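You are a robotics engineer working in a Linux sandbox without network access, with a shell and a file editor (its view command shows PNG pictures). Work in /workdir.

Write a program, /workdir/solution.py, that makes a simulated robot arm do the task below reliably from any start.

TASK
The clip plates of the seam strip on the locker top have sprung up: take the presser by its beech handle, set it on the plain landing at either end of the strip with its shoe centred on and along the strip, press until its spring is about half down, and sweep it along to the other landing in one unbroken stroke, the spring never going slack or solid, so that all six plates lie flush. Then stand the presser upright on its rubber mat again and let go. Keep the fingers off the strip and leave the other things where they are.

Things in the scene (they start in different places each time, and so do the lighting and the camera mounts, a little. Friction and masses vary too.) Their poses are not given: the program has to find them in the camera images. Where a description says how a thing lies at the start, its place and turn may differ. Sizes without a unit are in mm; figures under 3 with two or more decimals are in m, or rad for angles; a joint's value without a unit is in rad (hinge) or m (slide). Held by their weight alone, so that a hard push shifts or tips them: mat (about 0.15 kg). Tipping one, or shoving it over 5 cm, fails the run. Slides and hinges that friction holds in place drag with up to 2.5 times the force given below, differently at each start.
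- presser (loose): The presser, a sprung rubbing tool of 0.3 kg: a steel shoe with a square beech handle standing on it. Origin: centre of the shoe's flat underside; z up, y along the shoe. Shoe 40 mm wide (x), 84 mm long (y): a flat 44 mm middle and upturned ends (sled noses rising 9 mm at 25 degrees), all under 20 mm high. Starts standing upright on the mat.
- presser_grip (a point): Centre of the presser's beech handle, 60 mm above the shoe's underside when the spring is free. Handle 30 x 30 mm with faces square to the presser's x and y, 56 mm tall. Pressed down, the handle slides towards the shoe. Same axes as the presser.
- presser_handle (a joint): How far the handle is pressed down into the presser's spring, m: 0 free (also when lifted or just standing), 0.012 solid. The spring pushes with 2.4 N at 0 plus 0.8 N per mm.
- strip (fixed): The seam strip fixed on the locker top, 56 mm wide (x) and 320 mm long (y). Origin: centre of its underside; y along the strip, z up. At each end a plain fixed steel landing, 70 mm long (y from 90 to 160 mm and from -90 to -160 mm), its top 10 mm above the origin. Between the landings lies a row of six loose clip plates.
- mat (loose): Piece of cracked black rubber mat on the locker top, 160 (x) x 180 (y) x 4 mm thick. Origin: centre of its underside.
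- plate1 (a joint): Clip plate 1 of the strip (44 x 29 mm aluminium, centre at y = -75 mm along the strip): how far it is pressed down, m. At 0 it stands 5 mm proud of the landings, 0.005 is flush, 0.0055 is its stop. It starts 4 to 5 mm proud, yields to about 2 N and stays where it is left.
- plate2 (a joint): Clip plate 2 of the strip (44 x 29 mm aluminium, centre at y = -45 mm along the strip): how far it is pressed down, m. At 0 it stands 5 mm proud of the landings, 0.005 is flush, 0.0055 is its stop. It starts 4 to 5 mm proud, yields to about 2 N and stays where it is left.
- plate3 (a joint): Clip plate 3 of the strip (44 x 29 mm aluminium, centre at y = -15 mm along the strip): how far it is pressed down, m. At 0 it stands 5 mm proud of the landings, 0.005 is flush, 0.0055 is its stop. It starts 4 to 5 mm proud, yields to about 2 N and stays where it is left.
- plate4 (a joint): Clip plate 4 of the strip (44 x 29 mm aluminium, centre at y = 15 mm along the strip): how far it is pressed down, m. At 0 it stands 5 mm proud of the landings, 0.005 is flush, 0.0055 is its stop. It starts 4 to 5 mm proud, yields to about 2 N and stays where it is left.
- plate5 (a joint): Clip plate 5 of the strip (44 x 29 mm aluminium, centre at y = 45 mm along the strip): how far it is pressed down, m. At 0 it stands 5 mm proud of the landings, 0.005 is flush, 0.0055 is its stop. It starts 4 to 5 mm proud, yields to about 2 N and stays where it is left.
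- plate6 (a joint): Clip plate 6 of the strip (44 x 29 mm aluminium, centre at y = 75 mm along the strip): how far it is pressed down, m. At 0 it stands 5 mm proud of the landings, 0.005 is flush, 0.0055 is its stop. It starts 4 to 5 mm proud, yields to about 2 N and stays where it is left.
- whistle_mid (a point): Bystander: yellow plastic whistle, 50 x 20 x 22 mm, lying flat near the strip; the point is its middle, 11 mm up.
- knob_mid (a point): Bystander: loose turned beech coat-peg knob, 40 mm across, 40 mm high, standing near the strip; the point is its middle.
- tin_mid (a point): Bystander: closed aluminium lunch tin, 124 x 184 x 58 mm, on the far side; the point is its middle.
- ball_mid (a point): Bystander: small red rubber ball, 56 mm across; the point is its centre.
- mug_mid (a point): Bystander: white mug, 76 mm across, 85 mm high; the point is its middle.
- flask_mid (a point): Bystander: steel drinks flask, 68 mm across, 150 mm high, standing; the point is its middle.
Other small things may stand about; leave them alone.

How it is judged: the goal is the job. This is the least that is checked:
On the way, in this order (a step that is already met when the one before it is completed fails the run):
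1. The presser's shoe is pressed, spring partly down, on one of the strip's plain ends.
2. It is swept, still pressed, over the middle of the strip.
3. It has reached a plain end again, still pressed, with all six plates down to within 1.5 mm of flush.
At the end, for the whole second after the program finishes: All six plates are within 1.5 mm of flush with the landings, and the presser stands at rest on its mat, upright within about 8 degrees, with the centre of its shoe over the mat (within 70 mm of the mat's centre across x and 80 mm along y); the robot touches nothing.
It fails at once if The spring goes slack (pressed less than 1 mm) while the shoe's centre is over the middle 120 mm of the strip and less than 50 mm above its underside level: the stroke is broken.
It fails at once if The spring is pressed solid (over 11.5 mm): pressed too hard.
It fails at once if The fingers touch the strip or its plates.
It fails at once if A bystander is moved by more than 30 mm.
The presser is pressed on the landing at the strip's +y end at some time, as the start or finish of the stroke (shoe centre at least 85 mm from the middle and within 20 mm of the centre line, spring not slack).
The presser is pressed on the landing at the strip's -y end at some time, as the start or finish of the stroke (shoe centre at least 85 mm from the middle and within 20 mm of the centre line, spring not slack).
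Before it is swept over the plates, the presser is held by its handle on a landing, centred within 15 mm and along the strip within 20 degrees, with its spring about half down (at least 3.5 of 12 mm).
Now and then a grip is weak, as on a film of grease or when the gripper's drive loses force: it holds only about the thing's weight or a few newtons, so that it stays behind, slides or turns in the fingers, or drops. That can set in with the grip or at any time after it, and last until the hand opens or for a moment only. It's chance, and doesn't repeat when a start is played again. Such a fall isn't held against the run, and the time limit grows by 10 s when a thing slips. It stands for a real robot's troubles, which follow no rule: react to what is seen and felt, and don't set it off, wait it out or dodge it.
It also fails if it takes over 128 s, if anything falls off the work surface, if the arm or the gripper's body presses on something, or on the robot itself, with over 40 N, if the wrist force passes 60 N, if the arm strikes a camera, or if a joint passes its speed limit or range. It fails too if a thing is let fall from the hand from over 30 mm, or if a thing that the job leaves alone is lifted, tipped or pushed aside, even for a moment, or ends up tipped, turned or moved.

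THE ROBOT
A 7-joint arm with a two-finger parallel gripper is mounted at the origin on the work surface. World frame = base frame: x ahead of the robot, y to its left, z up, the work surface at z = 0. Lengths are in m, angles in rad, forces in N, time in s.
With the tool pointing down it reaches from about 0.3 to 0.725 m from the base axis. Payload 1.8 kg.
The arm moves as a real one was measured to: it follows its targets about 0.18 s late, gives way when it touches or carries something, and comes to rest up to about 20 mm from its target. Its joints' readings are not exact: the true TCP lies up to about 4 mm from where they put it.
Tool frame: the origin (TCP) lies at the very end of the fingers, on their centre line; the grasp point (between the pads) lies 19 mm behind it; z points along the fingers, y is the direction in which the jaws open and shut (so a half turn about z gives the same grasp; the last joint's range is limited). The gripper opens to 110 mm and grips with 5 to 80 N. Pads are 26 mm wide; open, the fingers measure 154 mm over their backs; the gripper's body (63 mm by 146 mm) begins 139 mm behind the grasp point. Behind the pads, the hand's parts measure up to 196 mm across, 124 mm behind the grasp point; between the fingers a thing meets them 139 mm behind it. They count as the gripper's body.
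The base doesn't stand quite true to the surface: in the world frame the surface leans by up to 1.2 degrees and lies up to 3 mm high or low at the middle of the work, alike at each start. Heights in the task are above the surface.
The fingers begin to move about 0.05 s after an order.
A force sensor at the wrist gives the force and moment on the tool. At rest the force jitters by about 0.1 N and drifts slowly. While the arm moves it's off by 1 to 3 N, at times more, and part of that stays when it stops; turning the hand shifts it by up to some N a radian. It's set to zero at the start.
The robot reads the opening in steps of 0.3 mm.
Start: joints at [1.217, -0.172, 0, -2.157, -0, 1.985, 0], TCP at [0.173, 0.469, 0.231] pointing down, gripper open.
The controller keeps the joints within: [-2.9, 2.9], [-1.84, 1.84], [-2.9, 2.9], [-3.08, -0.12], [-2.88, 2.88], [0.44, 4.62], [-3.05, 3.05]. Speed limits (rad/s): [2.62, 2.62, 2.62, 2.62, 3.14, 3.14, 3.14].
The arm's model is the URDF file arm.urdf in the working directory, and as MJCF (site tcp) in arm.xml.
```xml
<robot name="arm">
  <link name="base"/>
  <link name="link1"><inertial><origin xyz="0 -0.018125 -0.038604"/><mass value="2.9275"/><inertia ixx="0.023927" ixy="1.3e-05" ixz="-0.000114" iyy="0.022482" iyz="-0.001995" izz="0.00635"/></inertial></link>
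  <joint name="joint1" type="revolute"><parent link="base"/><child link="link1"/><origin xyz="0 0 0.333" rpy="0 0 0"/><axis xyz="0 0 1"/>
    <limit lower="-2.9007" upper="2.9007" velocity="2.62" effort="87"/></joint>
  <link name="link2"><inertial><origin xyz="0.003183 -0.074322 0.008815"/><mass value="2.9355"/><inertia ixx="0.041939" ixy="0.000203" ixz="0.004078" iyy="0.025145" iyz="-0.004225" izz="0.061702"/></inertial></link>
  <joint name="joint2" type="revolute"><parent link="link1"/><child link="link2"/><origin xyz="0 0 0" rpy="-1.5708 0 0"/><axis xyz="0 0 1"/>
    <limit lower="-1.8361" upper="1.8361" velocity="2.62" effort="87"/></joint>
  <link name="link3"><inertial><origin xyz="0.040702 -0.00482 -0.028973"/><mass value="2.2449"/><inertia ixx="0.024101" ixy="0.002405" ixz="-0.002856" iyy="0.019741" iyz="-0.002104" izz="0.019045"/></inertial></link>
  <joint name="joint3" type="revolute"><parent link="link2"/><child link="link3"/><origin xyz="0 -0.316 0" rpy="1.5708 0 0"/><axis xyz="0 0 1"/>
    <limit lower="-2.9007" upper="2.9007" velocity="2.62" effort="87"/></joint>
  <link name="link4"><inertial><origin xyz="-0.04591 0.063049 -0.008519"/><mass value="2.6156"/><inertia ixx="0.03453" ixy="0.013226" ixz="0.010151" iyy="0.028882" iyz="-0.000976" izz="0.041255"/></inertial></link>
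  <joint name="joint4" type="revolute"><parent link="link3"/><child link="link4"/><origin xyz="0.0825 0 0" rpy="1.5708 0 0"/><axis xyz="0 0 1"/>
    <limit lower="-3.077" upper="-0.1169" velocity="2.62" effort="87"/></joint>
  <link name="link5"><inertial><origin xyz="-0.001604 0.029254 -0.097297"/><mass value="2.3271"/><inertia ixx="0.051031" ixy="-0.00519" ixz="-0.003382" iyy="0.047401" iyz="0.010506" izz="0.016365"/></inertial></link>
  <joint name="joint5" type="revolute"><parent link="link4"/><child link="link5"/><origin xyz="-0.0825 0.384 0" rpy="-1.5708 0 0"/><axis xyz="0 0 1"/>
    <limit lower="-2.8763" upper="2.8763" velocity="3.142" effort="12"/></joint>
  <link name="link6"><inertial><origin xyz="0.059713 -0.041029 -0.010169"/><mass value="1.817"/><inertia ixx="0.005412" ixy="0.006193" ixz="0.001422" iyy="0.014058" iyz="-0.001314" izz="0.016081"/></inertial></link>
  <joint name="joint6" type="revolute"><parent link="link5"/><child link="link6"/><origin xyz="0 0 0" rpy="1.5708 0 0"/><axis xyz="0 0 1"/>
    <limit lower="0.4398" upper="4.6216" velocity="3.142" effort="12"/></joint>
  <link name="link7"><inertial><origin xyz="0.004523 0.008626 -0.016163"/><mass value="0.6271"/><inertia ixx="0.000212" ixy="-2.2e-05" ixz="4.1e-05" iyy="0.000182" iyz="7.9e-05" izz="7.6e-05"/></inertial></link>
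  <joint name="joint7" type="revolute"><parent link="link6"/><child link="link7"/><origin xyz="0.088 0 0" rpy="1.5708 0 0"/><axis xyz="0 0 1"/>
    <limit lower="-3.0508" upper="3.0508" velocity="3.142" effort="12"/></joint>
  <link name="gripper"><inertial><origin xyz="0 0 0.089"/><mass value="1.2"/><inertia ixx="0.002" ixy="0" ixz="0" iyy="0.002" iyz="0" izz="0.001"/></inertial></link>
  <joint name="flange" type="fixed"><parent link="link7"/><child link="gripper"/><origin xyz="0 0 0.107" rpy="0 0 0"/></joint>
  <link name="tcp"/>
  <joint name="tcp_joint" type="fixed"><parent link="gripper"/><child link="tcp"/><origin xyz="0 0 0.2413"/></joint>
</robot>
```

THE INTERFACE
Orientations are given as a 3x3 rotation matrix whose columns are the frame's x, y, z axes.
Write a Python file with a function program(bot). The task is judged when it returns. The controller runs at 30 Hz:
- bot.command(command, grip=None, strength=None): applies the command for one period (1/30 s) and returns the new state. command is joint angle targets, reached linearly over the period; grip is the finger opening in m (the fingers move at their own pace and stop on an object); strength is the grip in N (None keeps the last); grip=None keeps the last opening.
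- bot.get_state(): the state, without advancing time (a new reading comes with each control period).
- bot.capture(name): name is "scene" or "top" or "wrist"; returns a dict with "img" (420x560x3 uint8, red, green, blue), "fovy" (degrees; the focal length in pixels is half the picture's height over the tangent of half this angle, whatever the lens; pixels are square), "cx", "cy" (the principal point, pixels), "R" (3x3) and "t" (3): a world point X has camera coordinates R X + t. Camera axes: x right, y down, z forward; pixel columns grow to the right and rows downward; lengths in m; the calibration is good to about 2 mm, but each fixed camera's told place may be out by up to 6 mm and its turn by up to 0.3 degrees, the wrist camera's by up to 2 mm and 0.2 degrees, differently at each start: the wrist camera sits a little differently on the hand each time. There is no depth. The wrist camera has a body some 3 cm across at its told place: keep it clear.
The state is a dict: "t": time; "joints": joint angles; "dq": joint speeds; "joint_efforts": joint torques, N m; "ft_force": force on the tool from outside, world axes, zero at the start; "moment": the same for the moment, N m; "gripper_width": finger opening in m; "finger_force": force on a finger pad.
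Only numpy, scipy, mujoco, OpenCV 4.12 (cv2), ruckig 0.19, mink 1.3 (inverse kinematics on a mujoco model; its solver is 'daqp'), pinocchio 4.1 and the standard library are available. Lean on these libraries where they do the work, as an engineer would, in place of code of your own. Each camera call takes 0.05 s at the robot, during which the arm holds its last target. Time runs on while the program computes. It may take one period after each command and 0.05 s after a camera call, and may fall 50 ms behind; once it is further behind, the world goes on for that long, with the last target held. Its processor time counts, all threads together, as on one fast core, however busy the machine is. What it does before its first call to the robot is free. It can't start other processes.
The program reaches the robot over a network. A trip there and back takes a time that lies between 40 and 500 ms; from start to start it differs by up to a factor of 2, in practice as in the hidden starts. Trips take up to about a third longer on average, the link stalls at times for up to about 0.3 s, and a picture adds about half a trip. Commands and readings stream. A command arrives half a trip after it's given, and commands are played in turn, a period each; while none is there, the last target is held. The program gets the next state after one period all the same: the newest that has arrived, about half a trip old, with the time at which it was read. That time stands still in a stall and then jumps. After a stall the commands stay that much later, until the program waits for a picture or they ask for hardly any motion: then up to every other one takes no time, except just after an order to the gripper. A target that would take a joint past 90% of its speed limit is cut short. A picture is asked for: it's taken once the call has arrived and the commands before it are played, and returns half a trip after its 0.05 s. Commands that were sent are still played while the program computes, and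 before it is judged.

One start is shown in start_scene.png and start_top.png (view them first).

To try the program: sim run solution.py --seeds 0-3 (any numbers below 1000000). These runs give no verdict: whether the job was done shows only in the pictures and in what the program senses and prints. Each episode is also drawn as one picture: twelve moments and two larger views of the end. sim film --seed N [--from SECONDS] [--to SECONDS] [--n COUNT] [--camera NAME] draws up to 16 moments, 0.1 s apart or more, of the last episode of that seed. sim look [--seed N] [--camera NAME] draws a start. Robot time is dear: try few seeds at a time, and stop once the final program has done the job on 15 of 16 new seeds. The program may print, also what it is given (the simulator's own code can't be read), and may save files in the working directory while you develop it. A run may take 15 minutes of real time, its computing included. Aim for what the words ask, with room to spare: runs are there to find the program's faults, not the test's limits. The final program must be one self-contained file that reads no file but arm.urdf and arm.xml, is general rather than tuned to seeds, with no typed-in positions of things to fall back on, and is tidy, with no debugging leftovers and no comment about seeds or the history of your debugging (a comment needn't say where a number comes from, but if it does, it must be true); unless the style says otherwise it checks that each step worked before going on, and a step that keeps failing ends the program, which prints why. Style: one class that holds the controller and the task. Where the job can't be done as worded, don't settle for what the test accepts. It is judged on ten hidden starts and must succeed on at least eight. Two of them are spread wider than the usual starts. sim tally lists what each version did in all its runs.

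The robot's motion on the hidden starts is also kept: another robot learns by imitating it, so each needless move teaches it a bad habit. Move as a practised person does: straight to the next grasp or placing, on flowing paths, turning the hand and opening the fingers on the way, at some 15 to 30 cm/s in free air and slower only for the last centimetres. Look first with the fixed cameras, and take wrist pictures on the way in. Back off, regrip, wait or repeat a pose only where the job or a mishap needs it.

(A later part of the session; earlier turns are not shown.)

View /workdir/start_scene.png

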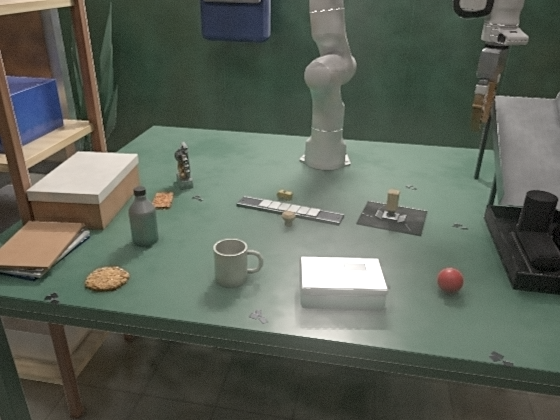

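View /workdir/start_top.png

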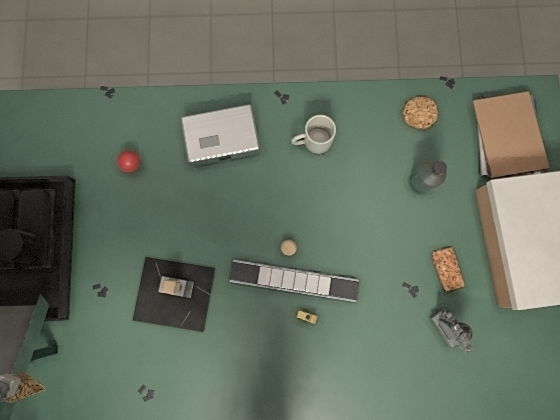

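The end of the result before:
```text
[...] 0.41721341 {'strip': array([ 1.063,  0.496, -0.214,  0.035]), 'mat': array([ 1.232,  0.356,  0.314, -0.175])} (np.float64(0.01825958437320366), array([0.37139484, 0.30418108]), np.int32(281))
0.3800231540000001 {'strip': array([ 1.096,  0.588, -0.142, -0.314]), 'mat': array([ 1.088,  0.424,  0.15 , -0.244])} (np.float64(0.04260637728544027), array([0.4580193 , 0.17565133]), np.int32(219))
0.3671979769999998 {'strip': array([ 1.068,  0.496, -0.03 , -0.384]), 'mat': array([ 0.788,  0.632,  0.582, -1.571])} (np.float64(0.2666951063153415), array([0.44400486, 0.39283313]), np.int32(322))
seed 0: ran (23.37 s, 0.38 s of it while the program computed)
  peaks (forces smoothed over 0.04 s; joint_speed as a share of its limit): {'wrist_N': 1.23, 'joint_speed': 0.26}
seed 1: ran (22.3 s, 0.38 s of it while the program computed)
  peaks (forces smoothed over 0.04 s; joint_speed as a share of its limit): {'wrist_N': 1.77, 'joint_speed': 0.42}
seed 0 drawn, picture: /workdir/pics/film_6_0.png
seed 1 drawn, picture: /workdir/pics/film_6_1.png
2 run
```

```bash
cd /workdir; cat > t2.py <<'E'
import pickle,glob,cv2,numpy as np,mujoco
np.set_printoptions(precision=4,suppress=True,linewidth=200)
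m=mujoco.MjModel.from_xml_path('arm.xml');dd=mujoco.MjData(m)
def fk(q):
    dd.qpos[:]=q;mujoco.mj_kinematics(m,dd);return dd.site_xpos[0].copy(),dd.site_xmat[0].reshape(3,3).copy()
if __name__=='__main__':
  rows=[]
  for f in sorted(glob.glob('data/ex1*')):
    L,P,b,h=pickle.load(open(f,'rb'));print(f,b,h)
    I=[c['img'] for c in P[1:7]];rows+=[np.hstack(I[:3]),np.hstack(I[3:])]
    for c in P[1:7]:
        q=L[c['i']-1][0];s=c['s'];p,R=fk(s['joints']);print(s['t'],(p-fk(q)[0])*1e3,s['joints']-q,s['ft_force'],R.T@(-c['R'].T@c['t']-p))
  cv2.imwrite('m.png',np.vstack(rows)[:,:,::-1])
  for k in range(0,len(L),6):
    q,s=L[k];print(k,round(s['t'],3),(fk(q)[0]*1e3).round(1),(fk(s['joints'])[0]*1e3).round(1),s['ft_force'].round(2))
E
python t2.py
```

View /workdir/m.png

```text
data/ex1_338515.pkl {'strip': (np.float32(1.0544481), np.float64(0.6120000000000004), np.float64(-0.12999999999999967), np.float64(0.3839724354387525)), 'mat': (np.float32(1.4048812), np.float64(0.5320000000000004), np.float64(0.15800000000000058), np.float64(-0.03490658503988659))} [0.5574 0.1456]
3.7583 [ 0.8973 -3.7263 -7.2923] [ 0.0035  0.0041 -0.01   -0.0142 -0.      0.0196 -0.0233] [-0.4066  0.1275 -0.2284] [ 0.0784  0.0153 -0.2198]
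5.975 [-0.0756 -4.1714 -5.6385] [ 0.0035  0.0215 -0.01    0.0185  0.     -0.0172 -0.0231] [-0.5446  0.1284  0.2606] [ 0.0784  0.0153 -0.2198]
9.1917 [ 1.3827 -0.3699 -6.5303] [ 0.01   -0.0026 -0.01   -0.0238 -0.      0.0341  0.0159] [-0.4754  0.0867  0.1421] [ 0.0784  0.0153 -0.2198]
11.8917 [-1.3861 -3.5091 -3.6016] [-0.0023  0.0173 -0.0037  0.019  -0.     -0.0208 -0.0229] [-0.0889 -0.1724 -0.06  ] [ 0.0784  0.0153 -0.2197]
17.1 [ 0.9349  1.7247 -5.3987] [ 0.0066 -0.0053 -0.0037 -0.0266 -0.      0.0339  0.018 ] [-0.5267  0.124   0.1023] [ 0.0784  0.0153 -0.2197]
20.3 [-6.4189  4.3766 -3.4555] [ 0.0067 -0.0016 -0.0037 -0.0081  0.     -0.0113  0.0179] [-0.2196 -0.1366 -0.1337] [ 0.0784  0.0153 -0.2198]
data/ex1_339384.pkl {'strip': (np.float32(1.0675579), np.float64(0.49600000000000033), np.float64(-0.029999999999999583), np.float64(-0.3839724354387525)), 'mat': (np.float32(0.7880299), np.float64(0.6320000000000005), np.float64(0.582000000000001), np.float64(-1.5707963267948966))} [0.444  0.3928]
3.9833 [-0.1839 -3.9152 -6.1583] [ 0.0033 -0.0008 -0.0079 -0.0164  0.      0.0126 -0.0222] [ 0.1935 -0.2868 -0.1265] [ 0.0784  0.0153 -0.2198]
6.3417 [ 1.0766 -3.0306 -5.556 ] [ 0.0032  0.0206 -0.0079  0.0181  0.     -0.0171 -0.022 ] [ 0.533  -0.2395 -0.2315] [ 0.0784  0.0153 -0.2197]
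9.7167 [  5.7719  -0.4842 -10.8919] [ 0.0082  0.0212 -0.0097 -0.0067  0.      0.0354  0.005 ] [ 0.2936 -0.8727 -0.0906] [ 0.0784  0.0153 -0.2198]
12.55 [-5.6189 -4.8423 -5.2044] [-0.0028  0.0055 -0.0043 -0.0037  0.     -0.0077 -0.0236] [ 0.6726 -0.8003 -0.1033] [ 0.0784  0.0153 -0.2197]
17.875 [ 2.7716  1.8292 -7.2373] [ 0.0097  0.0396 -0.0043  0.0329  0.     -0.0188  0.0191] [ 0.5868 -0.8908 -0.114 ] [ 0.0784  0.0153 -0.2197]
21.225 [-0.4498  2.8072 -1.6856] [ 0.0097  0.0135 -0.0042  0.0172  0.     -0.0223  0.0191] [ 0.6987 -0.9478 -0.1639] [ 0.0784  0.0154 -0.2197]
0 0.867 [173.2 468.7 227.7] [173.2 468.7 227.7] [-0.02 -0.1  -0.09]
6 1.075 [178.  467.4 227.2] [173.2 468.7 227.7] [-0.09 -0.1  -0.01]
12 1.275 [198.7 461.6 225.1] [173.2 468.7 227.7] [ 0.05 -0.14  0.04]
18 1.458 [237.7 450.6 221.1] [173.2 468.6 227.1] [-0.    0.07 -0.26]
24 1.683 [289.9 436.  215.8] [177.4 466.7 225.6] [-1.23  0.49 -0.17]
30 1.875 [345.7 420.4 210.1] [196.2 458.7 223.4] [-0.71  0.32 -0.03]
36 2.075 [394.4 406.7 205.1] [234.5 444.5 218.3] [-0.65  0.2  -0.2 ]
42 2.275 [427.5 397.4 201.7] [285.4 426.6 212.4] [0.63 0.49 0.35]
48 2.483 [442.1 393.4 200.2] [342.4 409.  207.1] [ 0.13 -0.5  -0.42]
54 2.683 [444.  392.8 200. ] [390.6 395.6 201.4] [ 0.79 -0.51 -0.86]
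60 2.883 [444.  392.8 200. ] [424.6 388.3 196.3] [ 1.37 -1.15 -0.04]
66 3.058 [444.  392.8 200. ] [439.6 387.  193.6] [ 1.56 -0.38 -0.02]
72 3.275 [444.  392.8 200. ] [443.4 388.5 193.2] [ 0.46 -0.18  0.04]
78 4.158 [444.  392.8 197.3] [443.8 388.9 193.9] [ 0.16 -0.34 -0.12]
84 4.35 [444.  392.8 180.4] [443.8 388.9 193.8] [ 0.18 -0.25 -0.19]
90 4.55 [444.  392.8 153.2] [443.9 388.9 193.9] [ 0.2  -0.1  -0.16]
96 4.75 [444.  392.8 131.5] [443.7 388.8 192.9] [ 0.18 -0.62  0.45]
102 4.942 [444.  392.8 125. ] [444.1 389.2 182.8] [ 0.67 -0.1   1.23]
108 5.142 [444.  392.8 125. ] [445.5 390.3 155.6] [-0.69 -0.88 -1.66]
114 5.342 [444.  392.8 125. ] [445.  389.8 128.8] [ 0.34 -0.21 -0.68]
120 5.55 [444.  392.8 125. ] [444.7 389.5 119.3] [ 0.6  -0.26 -0.47]
126 6.425 [444.1 392.4 125.1] [445.1 389.8 119.4] [ 0.43 -0.24 -0.28]
132 6.642 [445.9 382.8 126.5] [445.1 389.8 119.4] [ 0.49 -0.28 -0.08]
138 6.85 [451.3 353.9 130.7] [445.1 389.8 119.4] [ 0.52 -0.2  -0.11]
144 7.033 [460.6 304.3 137.9] [445.1 389.7 119.4] [ 0.38 -0.33 -0.21]
150 7.233 [472.8 239.7 147.4] [448.4 384.7 119.3] [ 0.28  1.32 -0.39]
156 7.442 [486.  169.5 157.6] [457.1 358.6 120.9] [-0.29  1.9  -0.75]
162 7.65 [498.1 104.9 167.1] [470.9 306.1 128.6] [-0.46 -0.04 -0.54]
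168 7.85 [507.4  55.3 174.3] [486.3 238.7 139.8] [1.39 0.02 0.34]
174 8.05 [512.8  26.4 178.5] [500.8 166.4 151. ] [ 0.16 -0.38 -0.82]
180 8.25 [514.6  16.8 179.9] [512.3 100.9 160.6] [ 0.9  -2.08 -0.01]
186 8.433 [514.7  16.4 180. ] [518.   54.6 166.3] [-0.03 -2.35  0.21]
192 8.65 [514.7  16.4 180. ] [519.9  23.5 168.2] [ 0.43 -2.71 -0.53]
198 8.833 [514.7  16.4 180. ] [520.4  16.  168.9] [ 0.37 -1.08 -0.21]
204 9.75 [514.7  16.4 180. ] [520.5  15.9 169.1] [ 0.26 -0.97 -0.03]
210 9.958 [515.5  18.3 176.8] [520.5  15.9 169.1] [ 0.39 -0.96  0.06]
216 10.158 [518.6  26.  163.6] [520.5  15.9 169.1] [ 0.37 -0.84  0.06]
222 10.342 [524.1  39.5 140.8] [520.5  15.9 169.1] [ 0.38 -0.92  0.01]
228 10.55 [530.6  55.5 113.6] [520.5  16.4 169.1] [ 0.44 -1.02  0.38]
234 10.75 [536.3  69.7  89.6] [518.5  21.7 163. ] [-0.13 -1.78  1.04]
240 10.958 [539.8  78.5  74.6] [522.6  35.6 141.6] [ 1.23 -0.94  0.1 ]
246 11.158 [540.9  81.2  70.1] [528.8  52.6 112. ] [-0.04  0.   -0.74]
252 11.358 [541.   81.3  70. ] [532.9  66.7  85.1] [ 0.42 -0.97 -0.46]
258 11.542 [541.   81.3  70. ] [534.2  74.1  69.4] [ 0.73 -0.82 -0.99]
264 11.75 [541.   81.3  70. ] [534.3  76.3  64. ] [ 0.77 -1.01 -0.34]
270 12.608 [540.9  81.3  70. ] [535.3  76.4  64.8] [ 0.68 -0.79 -0.19]
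276 12.817 [540.7  80.7  70. ] [535.4  76.4  64.8] [ 0.7  -0.73 -0.3 ]
282 13.017 [539.8  78.3  70. ] [535.4  76.4  64.8] [ 0.84 -0.73 -0.17]
288 13.225 [537.8  73.4  70. ] [535.3  76.4  64.8] [ 0.64 -0.87 -0.12]
294 13.425 [534.5  65.3  70. ] [535.3  76.4  64.8] [ 0.66 -0.76 -0.12]
300 13.625 [530.   54.1  70. ] [535.3  76.4  64.8] [ 0.61 -0.74 -0.18]
306 13.825 [524.2  39.9  70. ] [535.7  73.9  64.8] [ 0.11 -0.54 -0.12]
312 14.017 [517.4  23.   70. ] [536.2  67.   64.5] [ 0.39 -0.53  0.12]
318 14.208 [509.8   4.1  70. ] [533.9  56.7  62.2] [ 0.88 -0.38 -0.01]
324 14.408 [501.6 -16.1  70. ] [529.1  42.4  60.8] [ 1.18 -0.86 -0.24]
330 14.625 [493.2 -36.9  70. ] [521.9  23.6  61.3] [ 0.4  -0.92 -0.16]
336 14.817 [484.9 -57.5  70. ] [514.5   5.1  61.7] [ 0.19 -0.44  0.21]
342 15.025 [477.  -76.9  70. ] [505.7 -16.3  61.9] [ 0.19 -0.99 -0.37]
348 15.208 [469.9 -94.6  70. ] [497.7 -35.6  61.9] [ 0.25 -0.98  0.15]
354 15.417 [ 463.8 -109.7   70. ] [488.7 -57.1  62.1] [ 0.28 -1.08  0.63]
360 15.6 [ 458.8 -122.    70. ] [481.2 -75.1  62.3] [ 0.84 -1.16  0.06]
366 15.817 [ 455.2 -131.    70. ] [473.1 -94.2  62.5] [ 0.52 -0.84  0.  ]
372 16.025 [ 452.8 -137.    70. ] [ 466.5 -109.8   62.6] [ 0.71 -1.42  0.04]
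378 16.225 [ 451.5 -140.1   70. ] [ 461.4 -121.7   62.7] [ 0.68 -0.93 -0.09]
384 16.4 [ 451.1 -141.2   70. ] [ 458.1 -129.5   62.7] [-0.03 -1.23 -0.02]
390 16.617 [ 451.  -141.3   70. ] [ 455.4 -135.8   62.7] [ 0.29 -0.93 -0.17]
396 16.825 [ 451.  -141.3   70. ] [ 454.2 -138.7   62.7] [ 0.66 -0.74 -0.1 ]
402 17.025 [ 451.  -141.3   70. ] [ 453.9 -139.4   62.8] [ 0.55 -0.99  0.04]
408 17.225 [ 451.  -141.3   70. ] [ 453.8 -139.4   62.7] [ 0.63 -0.94  0.03]
414 18.067 [ 451.  -141.3   69.7] [ 453.8 -139.5   62.7] [ 0.58 -0.77  0.06]
420 18.275 [ 451.  -141.3   68.3] [ 453.8 -139.4   62.8] [ 0.54 -0.85 -0.09]
426 18.483 [ 451.  -141.3   65.1] [ 453.8 -139.4   62.8] [ 0.58 -0.95 -0.07]
432 18.675 [ 451.  -141.3   60.5] [ 453.8 -139.4   62.6] [ 0.67 -0.8  -0.02]
438 18.867 [ 451.  -141.3   55. ] [ 453.6 -139.4   61.9] [ 0.6  -0.75 -0.04]
444 19.075 [ 451.  -141.3   49.5] [ 452.8 -139.2   60.1] [ 0.56 -1.1  -0.18]
450 19.283 [ 451.  -141.3   44.9] [ 451.6 -138.8   57.5] [ 0.25 -0.68 -0.16]
456 19.475 [ 451.  -141.3   41.7] [ 450.7 -138.5   54. ] [ 0.34 -0.74  0.06]
462 19.65 [ 451.  -141.3   40.3] [ 450.4 -138.4   49.3] [ 0.42 -0.36  0.33]
468 19.875 [ 451.  -141.3   40. ] [ 450.4 -138.4   43.4] [ 0.05 -0.94 -0.34]
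474 20.067 [ 451.  -141.3   40. ] [ 450.5 -138.4   40.1] [ 0.7  -0.57 -0.22]
480 20.283 [ 451.  -141.3   40. ] [ 450.6 -138.5   38.5] [ 0.4  -0.94 -0.01]
486 20.475 [ 451.  -141.3   40. ] [ 450.6 -138.5   38.3] [ 0.61 -0.89 -0.02]
```

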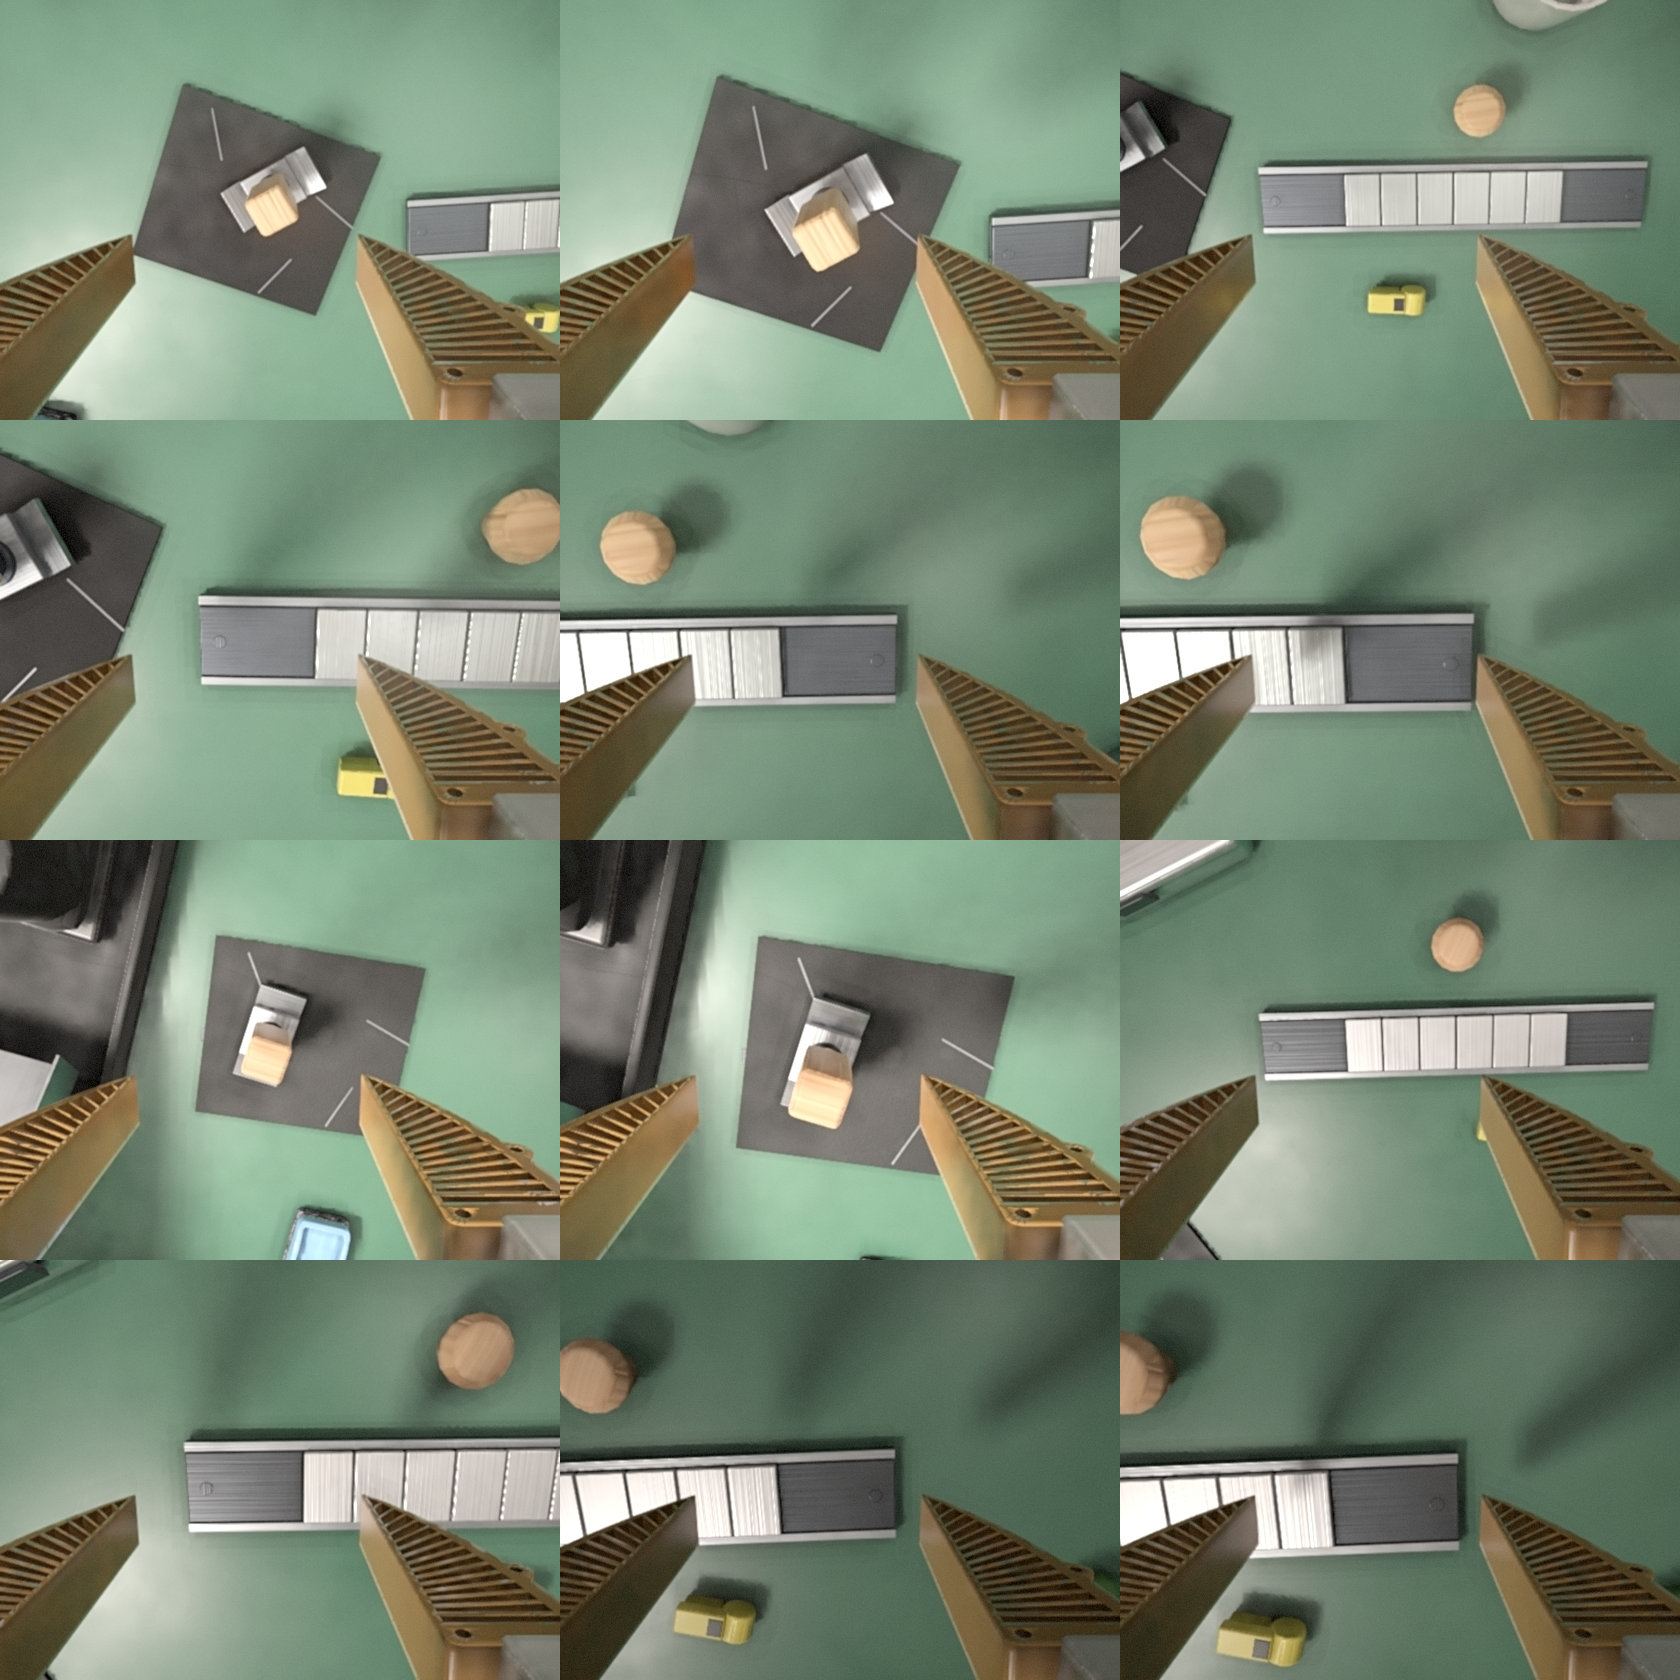

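```bash
cd /workdir; cat > t3.py <<'E'
from t2 import *
def grav(q,dq=0):
    dd.qpos[:]=q;dd.qvel[:]=dq;mujoco.mj_forward(m,dd);J=np.zeros((6,7));mujoco.mj_jacSite(m,dd,J[:3],J[3:],0);return dd.qfrc_bias.copy(),J
if __name__=='__main__':
  for f in sorted(glob.glob('data/ex1*')):
    L,P,b,h=pickle.load(open(f,'rb'))
    for c in P[1:7]:
        q=L[c['i']-1][0];s=c['s'];g,J=grav(s['joints']);e=q-s['joints']
        K=np.diag([40,30,50,25,35,25,10])+J.T@np.diag([400,400,400,15,15,15])@J
        K2=np.diag([40,30,50,25,35,25,10])+J.T@np.diag([750,750,750,15,15,15])@J
        print((s['joint_efforts']-g).round(2),(K@e).round(2),(K2@e).round(2))
  for k in range(126,410,5):
    q,s=L[k];g,J=grav(s['joints'],s['dq']);print(k,s['dq'].round(3),(s['joint_efforts']-g).round(2))
E
python t3.py
```

```text
[ 0.11 -1.89  0.77  1.72  0.23 -0.26  0.44] [ 0.49 -1.79  1.15  1.72  0.54 -0.23  0.49] [ 1.27 -3.26  1.93  2.93  0.91  0.01  0.49]
[ 0.09 -2.44  0.73  0.43  0.22  0.76  0.46] [ 0.54 -2.35  1.23  1.07  0.55  1.08  0.48] [ 1.36 -3.57  2.08  2.14  0.88  1.38  0.48]
[-0.58 -1.27  0.36  1.81 -0.09 -0.73 -0.45] [-0.12 -1.2   0.78  1.37 -0.08 -0.99 -0.39] [-0.08 -2.49  0.81  2.22 -0.06 -0.94 -0.39]
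[ 0.21 -1.65  0.33  0.01  0.2   0.79  0.45] [ 0.64 -1.76  0.81  0.69  0.46  1.1   0.48] [ 1.35 -2.59  1.57  1.47  0.71  1.37  0.48]
[-1.2  -1.19 -0.54  1.78 -0.14 -0.69 -0.44] [-0.59 -1.12 -0.19  1.42 -0.28 -0.87 -0.4 ] [-1.06 -2.41 -0.69  2.24 -0.44 -0.72 -0.4 ]
[-1.24 -1.27 -0.59  1.47 -0.15  0.84 -0.43] [-0.57 -2.05 -0.18  2.6  -0.27  1.71 -0.39] [-1.03 -3.66 -0.66  4.46 -0.43  2.74 -0.39]
[ 0.01 -1.62  0.52  1.72  0.2   0.02  0.45] [ 0.27 -1.63  0.81  2.1   0.44  0.33  0.49] [ 0.85 -3.03  1.4   3.54  0.71  0.86  0.49]
[-0.02 -2.48  0.49  0.41  0.21  0.74  0.43] [ 0.32 -2.33  0.89  1.07  0.46  1.07  0.48] [ 0.94 -3.58  1.54  2.15  0.71  1.38  0.48]
[-0.34 -2.98  0.46  1.68 -0.05 -0.76 -0.19] [-0.08 -2.43  0.72  0.97  0.01 -1.38 -0.15] [ 0.04 -4.1   0.85  1.77  0.07 -1.71 -0.15]
[ 0.36 -1.67  0.47  1.45  0.2   0.7   0.44] [ 0.72 -2.21  0.88  2.62  0.47  1.5   0.48] [ 1.47 -3.78  1.68  4.6   0.73  2.41  0.48]
[-0.99 -2.92 -0.39 -0.3  -0.16  0.76 -0.45] [-0.66 -2.75 -0.06  0.25 -0.32  0.8  -0.4 ] [-1.08 -3.78 -0.48  0.85 -0.47  0.76 -0.4 ]
[-0.98 -0.96 -0.38 -0.29 -0.15  0.77 -0.43] [-0.66 -1.14 -0.07  0.41 -0.31  1.07 -0.39] [-1.08 -1.55 -0.5   0.9  -0.43  1.27 -0.39]
126 [ 0.001  0.004 -0.001  0.001 -0.002 -0.004 -0.   ] [-0.03 -2.5   0.5   0.42  0.2   0.73  0.45]
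131 [-0.001  0.002 -0.002 -0.001  0.001  0.001  0.004] [-0.02 -2.5   0.51  0.41  0.22  0.75  0.45]
136 [ 0.    -0.001  0.001  0.001  0.001  0.002 -0.   ] [-0.03 -2.49  0.51  0.41  0.23  0.76  0.44]
141 [ 0.    -0.    -0.004  0.    -0.005 -0.001  0.007] [-0.28 -2.57  0.3   0.36  0.22  0.74  0.47]
146 [-0.033  0.    -0.    -0.    -0.002  0.001  0.036] [-1.85 -3.35 -0.9  -0.24  0.16  0.65  0.46]
151 [-0.14  -0.055  0.002 -0.079  0.    -0.002  0.035] [-2.58 -4.56 -1.54 -0.47  0.13  0.65  0.47]
156 [-0.321 -0.219  0.003 -0.244 -0.     0.002  0.033] [-3.1  -5.07 -2.03 -0.19  0.07  0.71  0.48]
161 [-0.491 -0.345  0.005 -0.338 -0.002 -0.001  0.009] [-2.83 -4.52 -1.94 -0.05  0.07  0.62  0.46]
166 [-0.63  -0.387 -0.004 -0.344 -0.004  0.001  0.   ] [-2.18 -3.55 -1.49  0.03  0.02  0.3   0.35]
171 [-0.681 -0.33  -0.003 -0.27   0.002  0.001  0.002] [-1.39 -2.82 -0.82  0.07 -0.05 -0.16  0.12]
176 [-0.658 -0.22  -0.004 -0.138  0.001  0.001 -0.002] [-0.48 -2.33 -0.02  0.04 -0.12 -0.72 -0.14]
181 [-0.551 -0.097  0.002 -0.003 -0.003 -0.074 -0.   ] [ 0.25 -2.4   0.67 -0.02 -0.16 -0.74 -0.33]
186 [-0.394 -0.039  0.003  0.002 -0.003 -0.032 -0.002] [ 0.66 -2.61  1.05  0.82 -0.13 -0.81 -0.4 ]
191 [-0.191 -0.007 -0.002  0.006  0.    -0.012  0.003] [ 0.68 -2.97  1.19  1.67 -0.08 -0.78 -0.39]
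196 [-0.045  0.001 -0.002  0.008  0.002 -0.009 -0.002] [ 0.15 -3.    0.83  1.68 -0.04 -0.77 -0.26]
201 [-0.002  0.    -0.002  0.003 -0.001 -0.001  0.003] [-0.34 -2.96  0.47  1.64 -0.02 -0.79 -0.19]
206 [ 0.001 -0.002  0.003 -0.001 -0.003 -0.003 -0.002] [-0.32 -2.96  0.47  1.69 -0.04 -0.77 -0.2 ]
211 [ 0.003 -0.001 -0.001 -0.001  0.003 -0.002  0.001] [-0.34 -2.97  0.48  1.7  -0.03 -0.76 -0.2 ]
216 [-0.002  0.001  0.001  0.    -0.001  0.001 -0.002] [-0.34 -2.96  0.45  1.69 -0.04 -0.77 -0.18]
221 [-0.002 -0.002  0.001  0.001  0.001 -0.001  0.004] [-0.28 -2.9   0.51  1.63 -0.04 -0.77 -0.19]
226 [-0.001 -0.     0.005  0.002 -0.002  0.002 -0.001] [ 0.49 -1.49  1.    0.72 -0.   -0.57 -0.12]
231 [ 0.044  0.059  0.01  -0.002 -0.001 -0.     0.   ] [ 1.32  0.56  1.31 -0.67  0.17  0.17  0.2 ]
236 [ 0.117  0.183  0.003 -0.018 -0.005  0.171  0.069] [ 1.23  0.92  1.29 -1.1   0.25  0.81  0.47]
241 [ 0.152  0.299  0.005 -0.033  0.     0.322  0.147] [ 0.83 -0.06  0.96 -0.55  0.21  0.73  0.44]
246 [0.148 0.328 0.001 0.001 0.002 0.315 0.144] [ 0.43 -1.34  0.59  0.12  0.21  0.78  0.43]
251 [ 0.117  0.276 -0.002  0.001  0.002  0.256  0.114] [ 0.21 -2.16  0.41  0.95  0.2   0.8   0.43]
256 [ 0.065  0.164  0.002  0.001 -0.     0.148  0.059] [ 0.11 -2.61  0.31  1.7   0.21  0.81  0.43]
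261 [ 0.011  0.043 -0.003  0.004 -0.001  0.04   0.014] [ 0.2  -2.35  0.37  1.91  0.18  0.8   0.43]
266 [ 0.001 -0.002 -0.     0.008  0.001 -0.001  0.   ] [ 0.36 -1.76  0.47  1.58  0.21  0.75  0.44]
271 [-0.001 -0.001 -0.001 -0.001  0.001  0.004 -0.001] [ 0.36 -1.67  0.48  1.46  0.2   0.7   0.44]
276 [ 0.002 -0.    -0.001 -0.001 -0.004  0.003 -0.002] [ 0.35 -1.66  0.47  1.47  0.2   0.72  0.43]
281 [-0.001 -0.005 -0.002 -0.001 -0.001  0.002  0.   ] [ 0.35 -1.68  0.49  1.44  0.21  0.72  0.41]
286 [-0.     0.001 -0.    -0.     0.003  0.001  0.004] [ 0.35 -1.67  0.48  1.48  0.21  0.71  0.44]
291 [ 0.004 -0.001 -0.001 -0.    -0.001  0.     0.   ] [ 0.19 -1.69  0.34  1.41  0.18  0.7   0.42]
296 [-0.002 -0.001 -0.001  0.002  0.002 -0.001  0.   ] [-0.37 -1.76 -0.06  1.15  0.19  0.68  0.39]
301 [-0.005 -0.001 -0.     0.001  0.001  0.002 -0.001] [-1.22 -1.91 -0.7   0.72  0.17  0.68  0.33]
306 [-0.048  0.001 -0.002  0.002 -0.002  0.001 -0.002] [-1.42 -2.13 -0.83  0.04  0.05  0.61  0.07]
311 [-0.074  0.003  0.001 -0.01  -0.002 -0.001 -0.001] [-1.21 -2.52 -0.66 -0.6  -0.09  0.59 -0.26]
316 [-0.102 -0.012  0.001 -0.054  0.001  0.015 -0.069] [-1.29 -3.52 -0.7  -0.51 -0.17  0.74 -0.46]
321 [-0.13  -0.06   0.001 -0.101  0.001  0.034 -0.125] [-1.3  -3.72 -0.72 -0.36 -0.17  0.73 -0.46]
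326 [-0.155 -0.097  0.001 -0.129  0.003  0.028 -0.156] [-1.25 -3.48 -0.69 -0.36 -0.14  0.74 -0.43]
331 [-0.177 -0.112 -0.003 -0.141  0.     0.034 -0.176] [-1.23 -3.2  -0.68 -0.39 -0.17  0.75 -0.45]
336 [-0.195 -0.111  0.001 -0.144 -0.002  0.034 -0.192] [-1.2  -3.12 -0.66 -0.37 -0.15  0.75 -0.45]
341 [-0.209 -0.105 -0.002 -0.141 -0.002  0.033 -0.208] [-1.16 -3.1  -0.64 -0.34 -0.16  0.76 -0.46]
346 [-0.217 -0.097  0.001 -0.124  0.002  0.027 -0.213] [-1.1  -3.08 -0.61 -0.32 -0.15  0.75 -0.45]
351 [-0.219 -0.09   0.001 -0.113 -0.003  0.028 -0.218] [-1.04 -3.02 -0.56 -0.28 -0.16  0.78 -0.45]
356 [-0.213 -0.073 -0.002 -0.094  0.004  0.019 -0.211] [-0.97 -2.96 -0.5  -0.3  -0.15  0.77 -0.43]
361 [-0.2   -0.063  0.002 -0.077 -0.002  0.017 -0.2  ] [-0.92 -2.95 -0.46 -0.27 -0.14  0.77 -0.43]
366 [-0.18  -0.048  0.004 -0.059  0.001  0.014 -0.181] [-0.88 -2.92 -0.4  -0.27 -0.16  0.77 -0.44]
371 [-0.156 -0.036 -0.003 -0.047  0.     0.007 -0.153] [-0.82 -2.9  -0.36 -0.28 -0.16  0.77 -0.43]
376 [-0.132 -0.03   0.002 -0.033  0.005  0.004 -0.13 ] [-0.8  -2.89 -0.33 -0.29 -0.15  0.76 -0.43]
381 [-0.104 -0.017 -0.001 -0.019  0.001  0.005 -0.105] [-0.79 -2.9  -0.31 -0.3  -0.14  0.76 -0.43]
386 [-0.069 -0.013  0.    -0.011 -0.004  0.005 -0.072] [-0.79 -2.9  -0.28 -0.29 -0.16  0.78 -0.44]
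391 [-0.043 -0.004 -0.001 -0.007  0.003 -0.001 -0.041] [-0.83 -2.92 -0.28 -0.3  -0.16  0.77 -0.44]
396 [-0.015 -0.004  0.001 -0.004  0.003  0.003 -0.016] [-0.85 -2.91 -0.31 -0.31 -0.16  0.77 -0.45]
401 [-0.006 -0.001 -0.    -0.001  0.005  0.001 -0.007] [-0.96 -2.93 -0.37 -0.3  -0.16  0.76 -0.44]
406 [ 0.004 -0.004  0.001 -0.001 -0.002 -0.001  0.001] [-0.98 -2.93 -0.38 -0.29 -0.15  0.77 -0.43]
```

```bash
cd /workdir; cat > t4.py <<'E'
from t3 import *
from scipy.optimize import least_squares
def Jat(q,off):
    g,J=grav(q);R=dd.site_xmat[0].reshape(3,3);r=-off*R[:,2]
    J=J.copy();J[:3]+=np.cross(J[3:].T,r).T;return J
if __name__=='__main__':
 for off in (0,.12,.2,.2413,.3):
  A=[];B=[]
  for f in sorted(glob.glob('data/ex1*')):
    L,P,b,h=pickle.load(open(f,'rb'))
    for c in P[1:7]:
        q=L[c['i']-1][0];s=c['s'];g,_=grav(s['joints']);e=q-s['joints'];J=Jat(s['joints'],off)
        A.append(np.column_stack([np.diag(e),J[:3].T@J[:3]@e,J[3:].T@J[3:]@e,np.eye(7)]));B.append(s['joint_efforts']-g)
  A=np.vstack(A);B=np.hstack(B);x=np.linalg.lstsq(A,B,rcond=1e-6)[0];print(off,x.round(2),(A@x-B).reshape(-1,7).std(0))
E
python t4.py
```

```text
0 [ 28.43  49.53  68.53  32.48 994.44  28.2   26.53 213.78  -6.26  -0.39  -0.6   -0.42   0.4   -0.     0.17  -0.06] [0.1435 0.2018 0.1076 0.2123 0.1094 0.1226 0.0317]
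0.12 [ 30.78  44.05  58.47  27.08 280.51  27.89  18.51 319.33   4.15  -0.4   -0.28  -0.38   0.17  -0.01   0.1   -0.05] [0.1013 0.1188 0.0743 0.1309 0.0365 0.1042 0.0185]
0.2 [ 34.47  35.74  54.86  24.38  81.6   26.66  13.03 383.75  11.27  -0.38  -0.11  -0.35   0.04  -0.     0.04  -0.05] [0.0813 0.0847 0.0503 0.0577 0.011  0.0491 0.0109]
0.2413 [ 36.43  30.01  54.53  23.88 137.8   25.5   10.83 407.63  14.11  -0.37  -0.06  -0.35  -0.01   0.     0.01  -0.04] [0.076  0.0722 0.0451 0.047  0.0136 0.0182 0.009 ]
0.3 [ 38.67  21.01  56.26  24.64 438.84  23.27   9.16 422.78  16.27  -0.34  -0.06  -0.35  -0.03   0.02  -0.04  -0.04] [0.0725 0.0585 0.0481 0.0897 0.0432 0.0741 0.0085]
```

```bash
cd /workdir; cat > t5.py <<'E'
from t3 import *
from scipy.signal import savgol_filter
from scipy.optimize import least_squares
KQ=np.array([40,30,50,25,35,25,10.]);KX=np.array([400,400,400,15,15,15.])
DQ=np.array([4,6,5,5,3,2,1.]);DX=np.array([37,37,37,2,2,2.])
def gt(q,v):
    m.opt.gravity[:]=v;g,_=grav(q);m.opt.gravity[:]=[0,0,-9.81];return g
A=[];B=[];W=[]
for f in sorted(glob.glob('data/ex1*')):
    L,P,b,h=pickle.load(open(f,'rb'))
    T=np.array([s['t'] for q,s in L]);Q=np.array([s['joints'] for q,s in L]);V=np.array([s['dq'] for q,s in L]);E=np.array([s['joint_efforts'] for q,s in L]);C=np.array([q for q,s in L])
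    tu,iu=np.unique(T,return_index=True);tt=np.arange(tu[0],tu[-1],1/60)
    Vi=np.array([np.interp(tt,tu,V[iu,j]) for j in range(7)]).T;Ai=savgol_filter(Vi,15,2,deriv=1,delta=1/60,axis=0)
    G=[];JJ=[];GX=[];GY=[]
    for k in range(len(L)):
        g0,J=grav(Q[k]);G.append(g0);JJ.append(J);GX.append(gt(Q[k],[9.81,0,0]));GY.append(gt(Q[k],[0,9.81,0]))
        g,J=grav(Q[k],V[k]);a=np.array([np.interp(T[k],tt,Ai[:,j]) for j in range(7)]);M=np.zeros((7,7));mujoco.mj_fullM(m,M,dd.qM) if hasattr(dd,'qM') else mujoco.mj_fullM(m,dd,M)
        y=E[k]-g-M@a;r=np.column_stack([np.diag(np.sign(V[k])),np.diag(V[k]),J[2],GX[-1],GY[-1],g0,np.diag([0,0,0,1,0,1,1.])[:,[3,5,6]]])
        ok=abs(V[k])>.02;A.append(r[ok]);B.append(y[ok]);W.append(np.arange(7)[ok])
    ends=[c['i'] for c in P[:7]]
    for a,b_ in zip(ends,ends[1:]):
        ks=np.arange(a+5,b_)
        def res(x):
            out=[]
            for k in ks:
                u=(T[k]-T[a]-x[0])*30+a;u=np.clip(u,a,b_-1);c=np.array([np.interp(u,np.arange(len(C)),C[:,j]) for j in range(7)]);J=JJ[k]
                out.append((np.diag(KQ)+J.T@np.diag(KX)@J)@(c-Q[k])-x[1]*(np.diag(DQ)+J.T@np.diag(DX)@J)@V[k]+x[2]*GX[k]+x[3]*GY[k]-(E[k]-G[k]))
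            return np.ravel(out)
        r=least_squares(res,[.3,1,0,0]);print(r.x,r.fun.reshape(-1,7).std(0),r.fun.reshape(-1,7).mean(0).round(2))
A=np.vstack(A);B=np.hstack(B);W=np.hstack(W);x=np.linalg.lstsq(A,B,rcond=1e-6)[0];print(x[:7],x[7:14],x[14:],[round((A@x-B)[W==j].std(),2) if (W==j).any() else 0 for j in range(7)])
E
python t5.py
```

```text
Traceback (most recent call last):
  File "/workdir/t5.py", line 17, in <module>
    g,J=grav(Q[k],V[k]);a=np.array([np.interp(T[k],tt,Ai[:,j]) for j in range(7)]);M=np.zeros((7,7));mujoco.mj_fullM(m,M,dd.qM) if hasattr(dd,'qM') else mujoco.mj_fullM(m,dd,M)
                                                                                                     ~~~~~~~~~~~~~~~^^^^^^^^^^^
TypeError: mj_fullM(): incompatible function arguments. The following argument types are supported:
    1. (m: mujoco._structs.MjModel, d: mujoco._structs.MjData, dst: typing.Annotated[numpy.typing.NDArray[numpy.float64], "[m, n]", "flags.writeable", "flags.c_contiguous"]) -> None

Invoked with: <mujoco._structs.MjModel object at 0x7f04b31e6030>, array([[0., 0., 0., 0., 0., 0., 0.],
       [0., 0., 0., 0., 0., 0., 0.],
       [0., 0., 0., 0., 0., 0., 0.],
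       [0., 0., 0., 0., 0., 0., 0.],
       [0., 0., 0., 0., 0., 0., 0.],
       [0., 0., 0., 0., 0., 0., 0.],
       [0., 0., 0., 0., 0., 0., 0.]]), array([ 1.4407,  2.4031, -0.0141,  1.5703, -0.0148,  1.3447,  1.2802, -0.0168, -1.0844, -0.0151,  0.0844,  0.0168,  0.0712, -0.0082,  0.0753,  0.1273,  0.0027,  0.2171, -0.0025, -0.1272, -0.0023,
        0.0261,  0.0002,  0.0006, -0.0003, -0.0027, -0.0015, -0.0026])
```

```bash
cd /workdir; sed -i "s/mujoco.mj_fullM(m,M,dd.qM) if hasattr(dd,'qM') else //" t5.py; python t5.py
```

```text
[ 0.4101  1.0035 -0.0074  0.0196] [0.3858 0.6534 0.4111 0.7059 0.4992 0.6315 0.0489] [-0.06  0.04  0.    0.35 -0.11  0.33 -0.  ]
[0.398  0.888  0.0098 0.0149] [0.0532 0.179  0.0673 0.2489 0.0174 0.1511 0.0124] [-0.04 -0.09  0.03  0.15  0.3   0.17  0.05]
[0.3963 0.8967 0.0037 0.0117] [0.1283 0.1884 0.0852 0.4407 0.2435 0.2833 0.0166] [-0.04  0.09  0.03 -0.11 -0.06 -0.13  0.06]
[0.4137 0.7741 0.0075 0.0111] [0.1309 0.1442 0.0977 0.3719 0.1445 0.2694 0.023 ] [-0.04 -0.05  0.04  0.06  0.23 -0.03  0.03]
[0.4478 0.6529 0.005  0.0159] [0.1951 0.2914 0.1561 0.4204 0.1259 0.297  0.0237] [-0.   -0.16  0.02  0.23 -0.06  0.27  0.07]
[ 0.463  -0.4726  0.0148  0.0077] [0.0414 0.3942 0.0413 0.6183 0.0144 0.4854 0.0076] [ 0.02 -0.19 -0.03  0.15 -0.17  0.27  0.05]
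[ 0.5163  0.8754 -0.0074  0.012 ] [0.2947 0.536  0.2769 0.7086 0.2598 0.4634 0.075 ] [-0.   -0.2   0.01  0.66 -0.01  0.67 -0.03]
[0.4818 0.9588 0.0057 0.0168] [0.0527 0.2341 0.0616 0.1837 0.0203 0.0746 0.0091] [-0.04 -0.12  0.03  0.25  0.22  0.3   0.04]
[0.4778 1.1204 0.0122 0.0206] [0.163  0.4789 0.1971 0.5951 0.2963 0.5369 0.0406] [-0.04  0.42  0.01 -0.61 -0.06 -0.66  0.01]
[0.5039 0.6913 0.0126 0.0123] [0.156  0.3795 0.1465 0.6833 0.1693 0.5969 0.0192] [-0.01 -0.14 -0.01  0.12  0.27  0.12  0.04]
[0.4866 1.1279 0.0185 0.0116] [0.1002 0.3675 0.1082 0.2876 0.159  0.3475 0.0229] [-0.01 -0.19  0.02  0.31 -0.1   0.03  0.05]
[0.4484 0.4023 0.021  0.0057] [0.0179 0.1766 0.017  0.1745 0.0132 0.1321 0.0092] [-0.   -0.15  0.    0.14 -0.17  0.16  0.05]
[ 0.7773  1.1357  0.4788  0.9259 -0.      0.7824  0.4351] [ 0.3784  0.0928 17.416   0.1477  0.     -0.0875  0.0752] [ 5.4809  0.0093  0.0063 -0.0304 -0.8658 -0.3478  0.0084] [np.float64(0.07), np.float64(0.11), np.float64(0.05), np.float64(0.09), 0, np.float64(0.02), np.float64(0.02)]
```

```bash
cd /workdir; sed -i "s/JJ.append(J)/JJ.append(Jat(Q[k],.2413))/; s/from t3 import/from t4 import/" t5.py; python t5.py
```

```text
[0.3984 1.0632 0.0039 0.0123] [0.1791 0.2204 0.1737 0.2704 0.0121 0.0321 0.0308] [-0.06  0.06  0.08 -0.09 -0.03 -0.01  0.02]
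[0.3983 0.9802 0.0027 0.0103] [0.0525 0.0605 0.0521 0.0472 0.0116 0.0182 0.013 ] [-0.01  0.01  0.01 -0.01 -0.02  0.    0.05]
[0.3878 1.0018 0.0025 0.0095] [0.0505 0.0475 0.0518 0.0395 0.0129 0.0166 0.0244] [-0.03  0.02  0.03 -0.02 -0.01 -0.01  0.06]
[0.386  1.0444 0.0021 0.0099] [0.0646 0.0812 0.0611 0.0723 0.0142 0.0283 0.0141] [ 0.    0.01 -0.   -0.03 -0.01  0.01  0.05]
[0.3824 1.1548 0.0033 0.0089] [0.0844 0.0665 0.0703 0.0548 0.0142 0.0256 0.0184] [-0.02  0.05  0.03 -0.04 -0.01 -0.02  0.04]
[0.4166 0.77   0.0031 0.0099] [0.0448 0.0542 0.0409 0.0402 0.0111 0.0208 0.0112] [-0.02  0.01  0.02 -0.   -0.01 -0.02  0.05]
[0.4932 1.022  0.0047 0.0143] [0.057  0.222  0.0707 0.3089 0.0128 0.0327 0.033 ] [-0.04  0.04  0.04 -0.13 -0.03 -0.01  0.01]
[0.4892 0.9927 0.0029 0.0109] [0.0467 0.0647 0.0465 0.057  0.0133 0.0198 0.0093] [-0.01  0.01  0.01 -0.03 -0.02 -0.    0.04]
[ 0.4852  1.0312 -0.0004  0.0101] [0.0955 0.1035 0.0977 0.0422 0.0123 0.0184 0.0226] [-0.04  0.01  0.05 -0.01 -0.02 -0.    0.03]
[0.4793 1.0288 0.0033 0.0092] [0.0406 0.0442 0.0463 0.0613 0.0143 0.0235 0.0157] [ 0.    0.01 -0.   -0.02 -0.01 -0.01  0.04]
[0.4964 1.0097 0.0007 0.0105] [0.0422 0.0443 0.0444 0.0383 0.0134 0.0164 0.0172] [-0.02  0.02  0.02 -0.02 -0.   -0.    0.05]
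[0.4807 0.9821 0.0017 0.0105] [0.035  0.0451 0.0353 0.0387 0.0137 0.0134 0.0118] [-0.    0.02  0.   -0.02  0.   -0.01  0.05]
[ 0.7773  1.1357  0.4788  0.9259 -0.      0.7824  0.4351] [ 0.3784  0.0928 17.416   0.1477  0.     -0.0875  0.0752] [ 5.4809  0.0093  0.0063 -0.0304 -0.8658 -0.3478  0.0084] [np.float64(0.07), np.float64(0.11), np.float64(0.05), np.float64(0.09), 0, np.float64(0.02), np.float64(0.02)]
```

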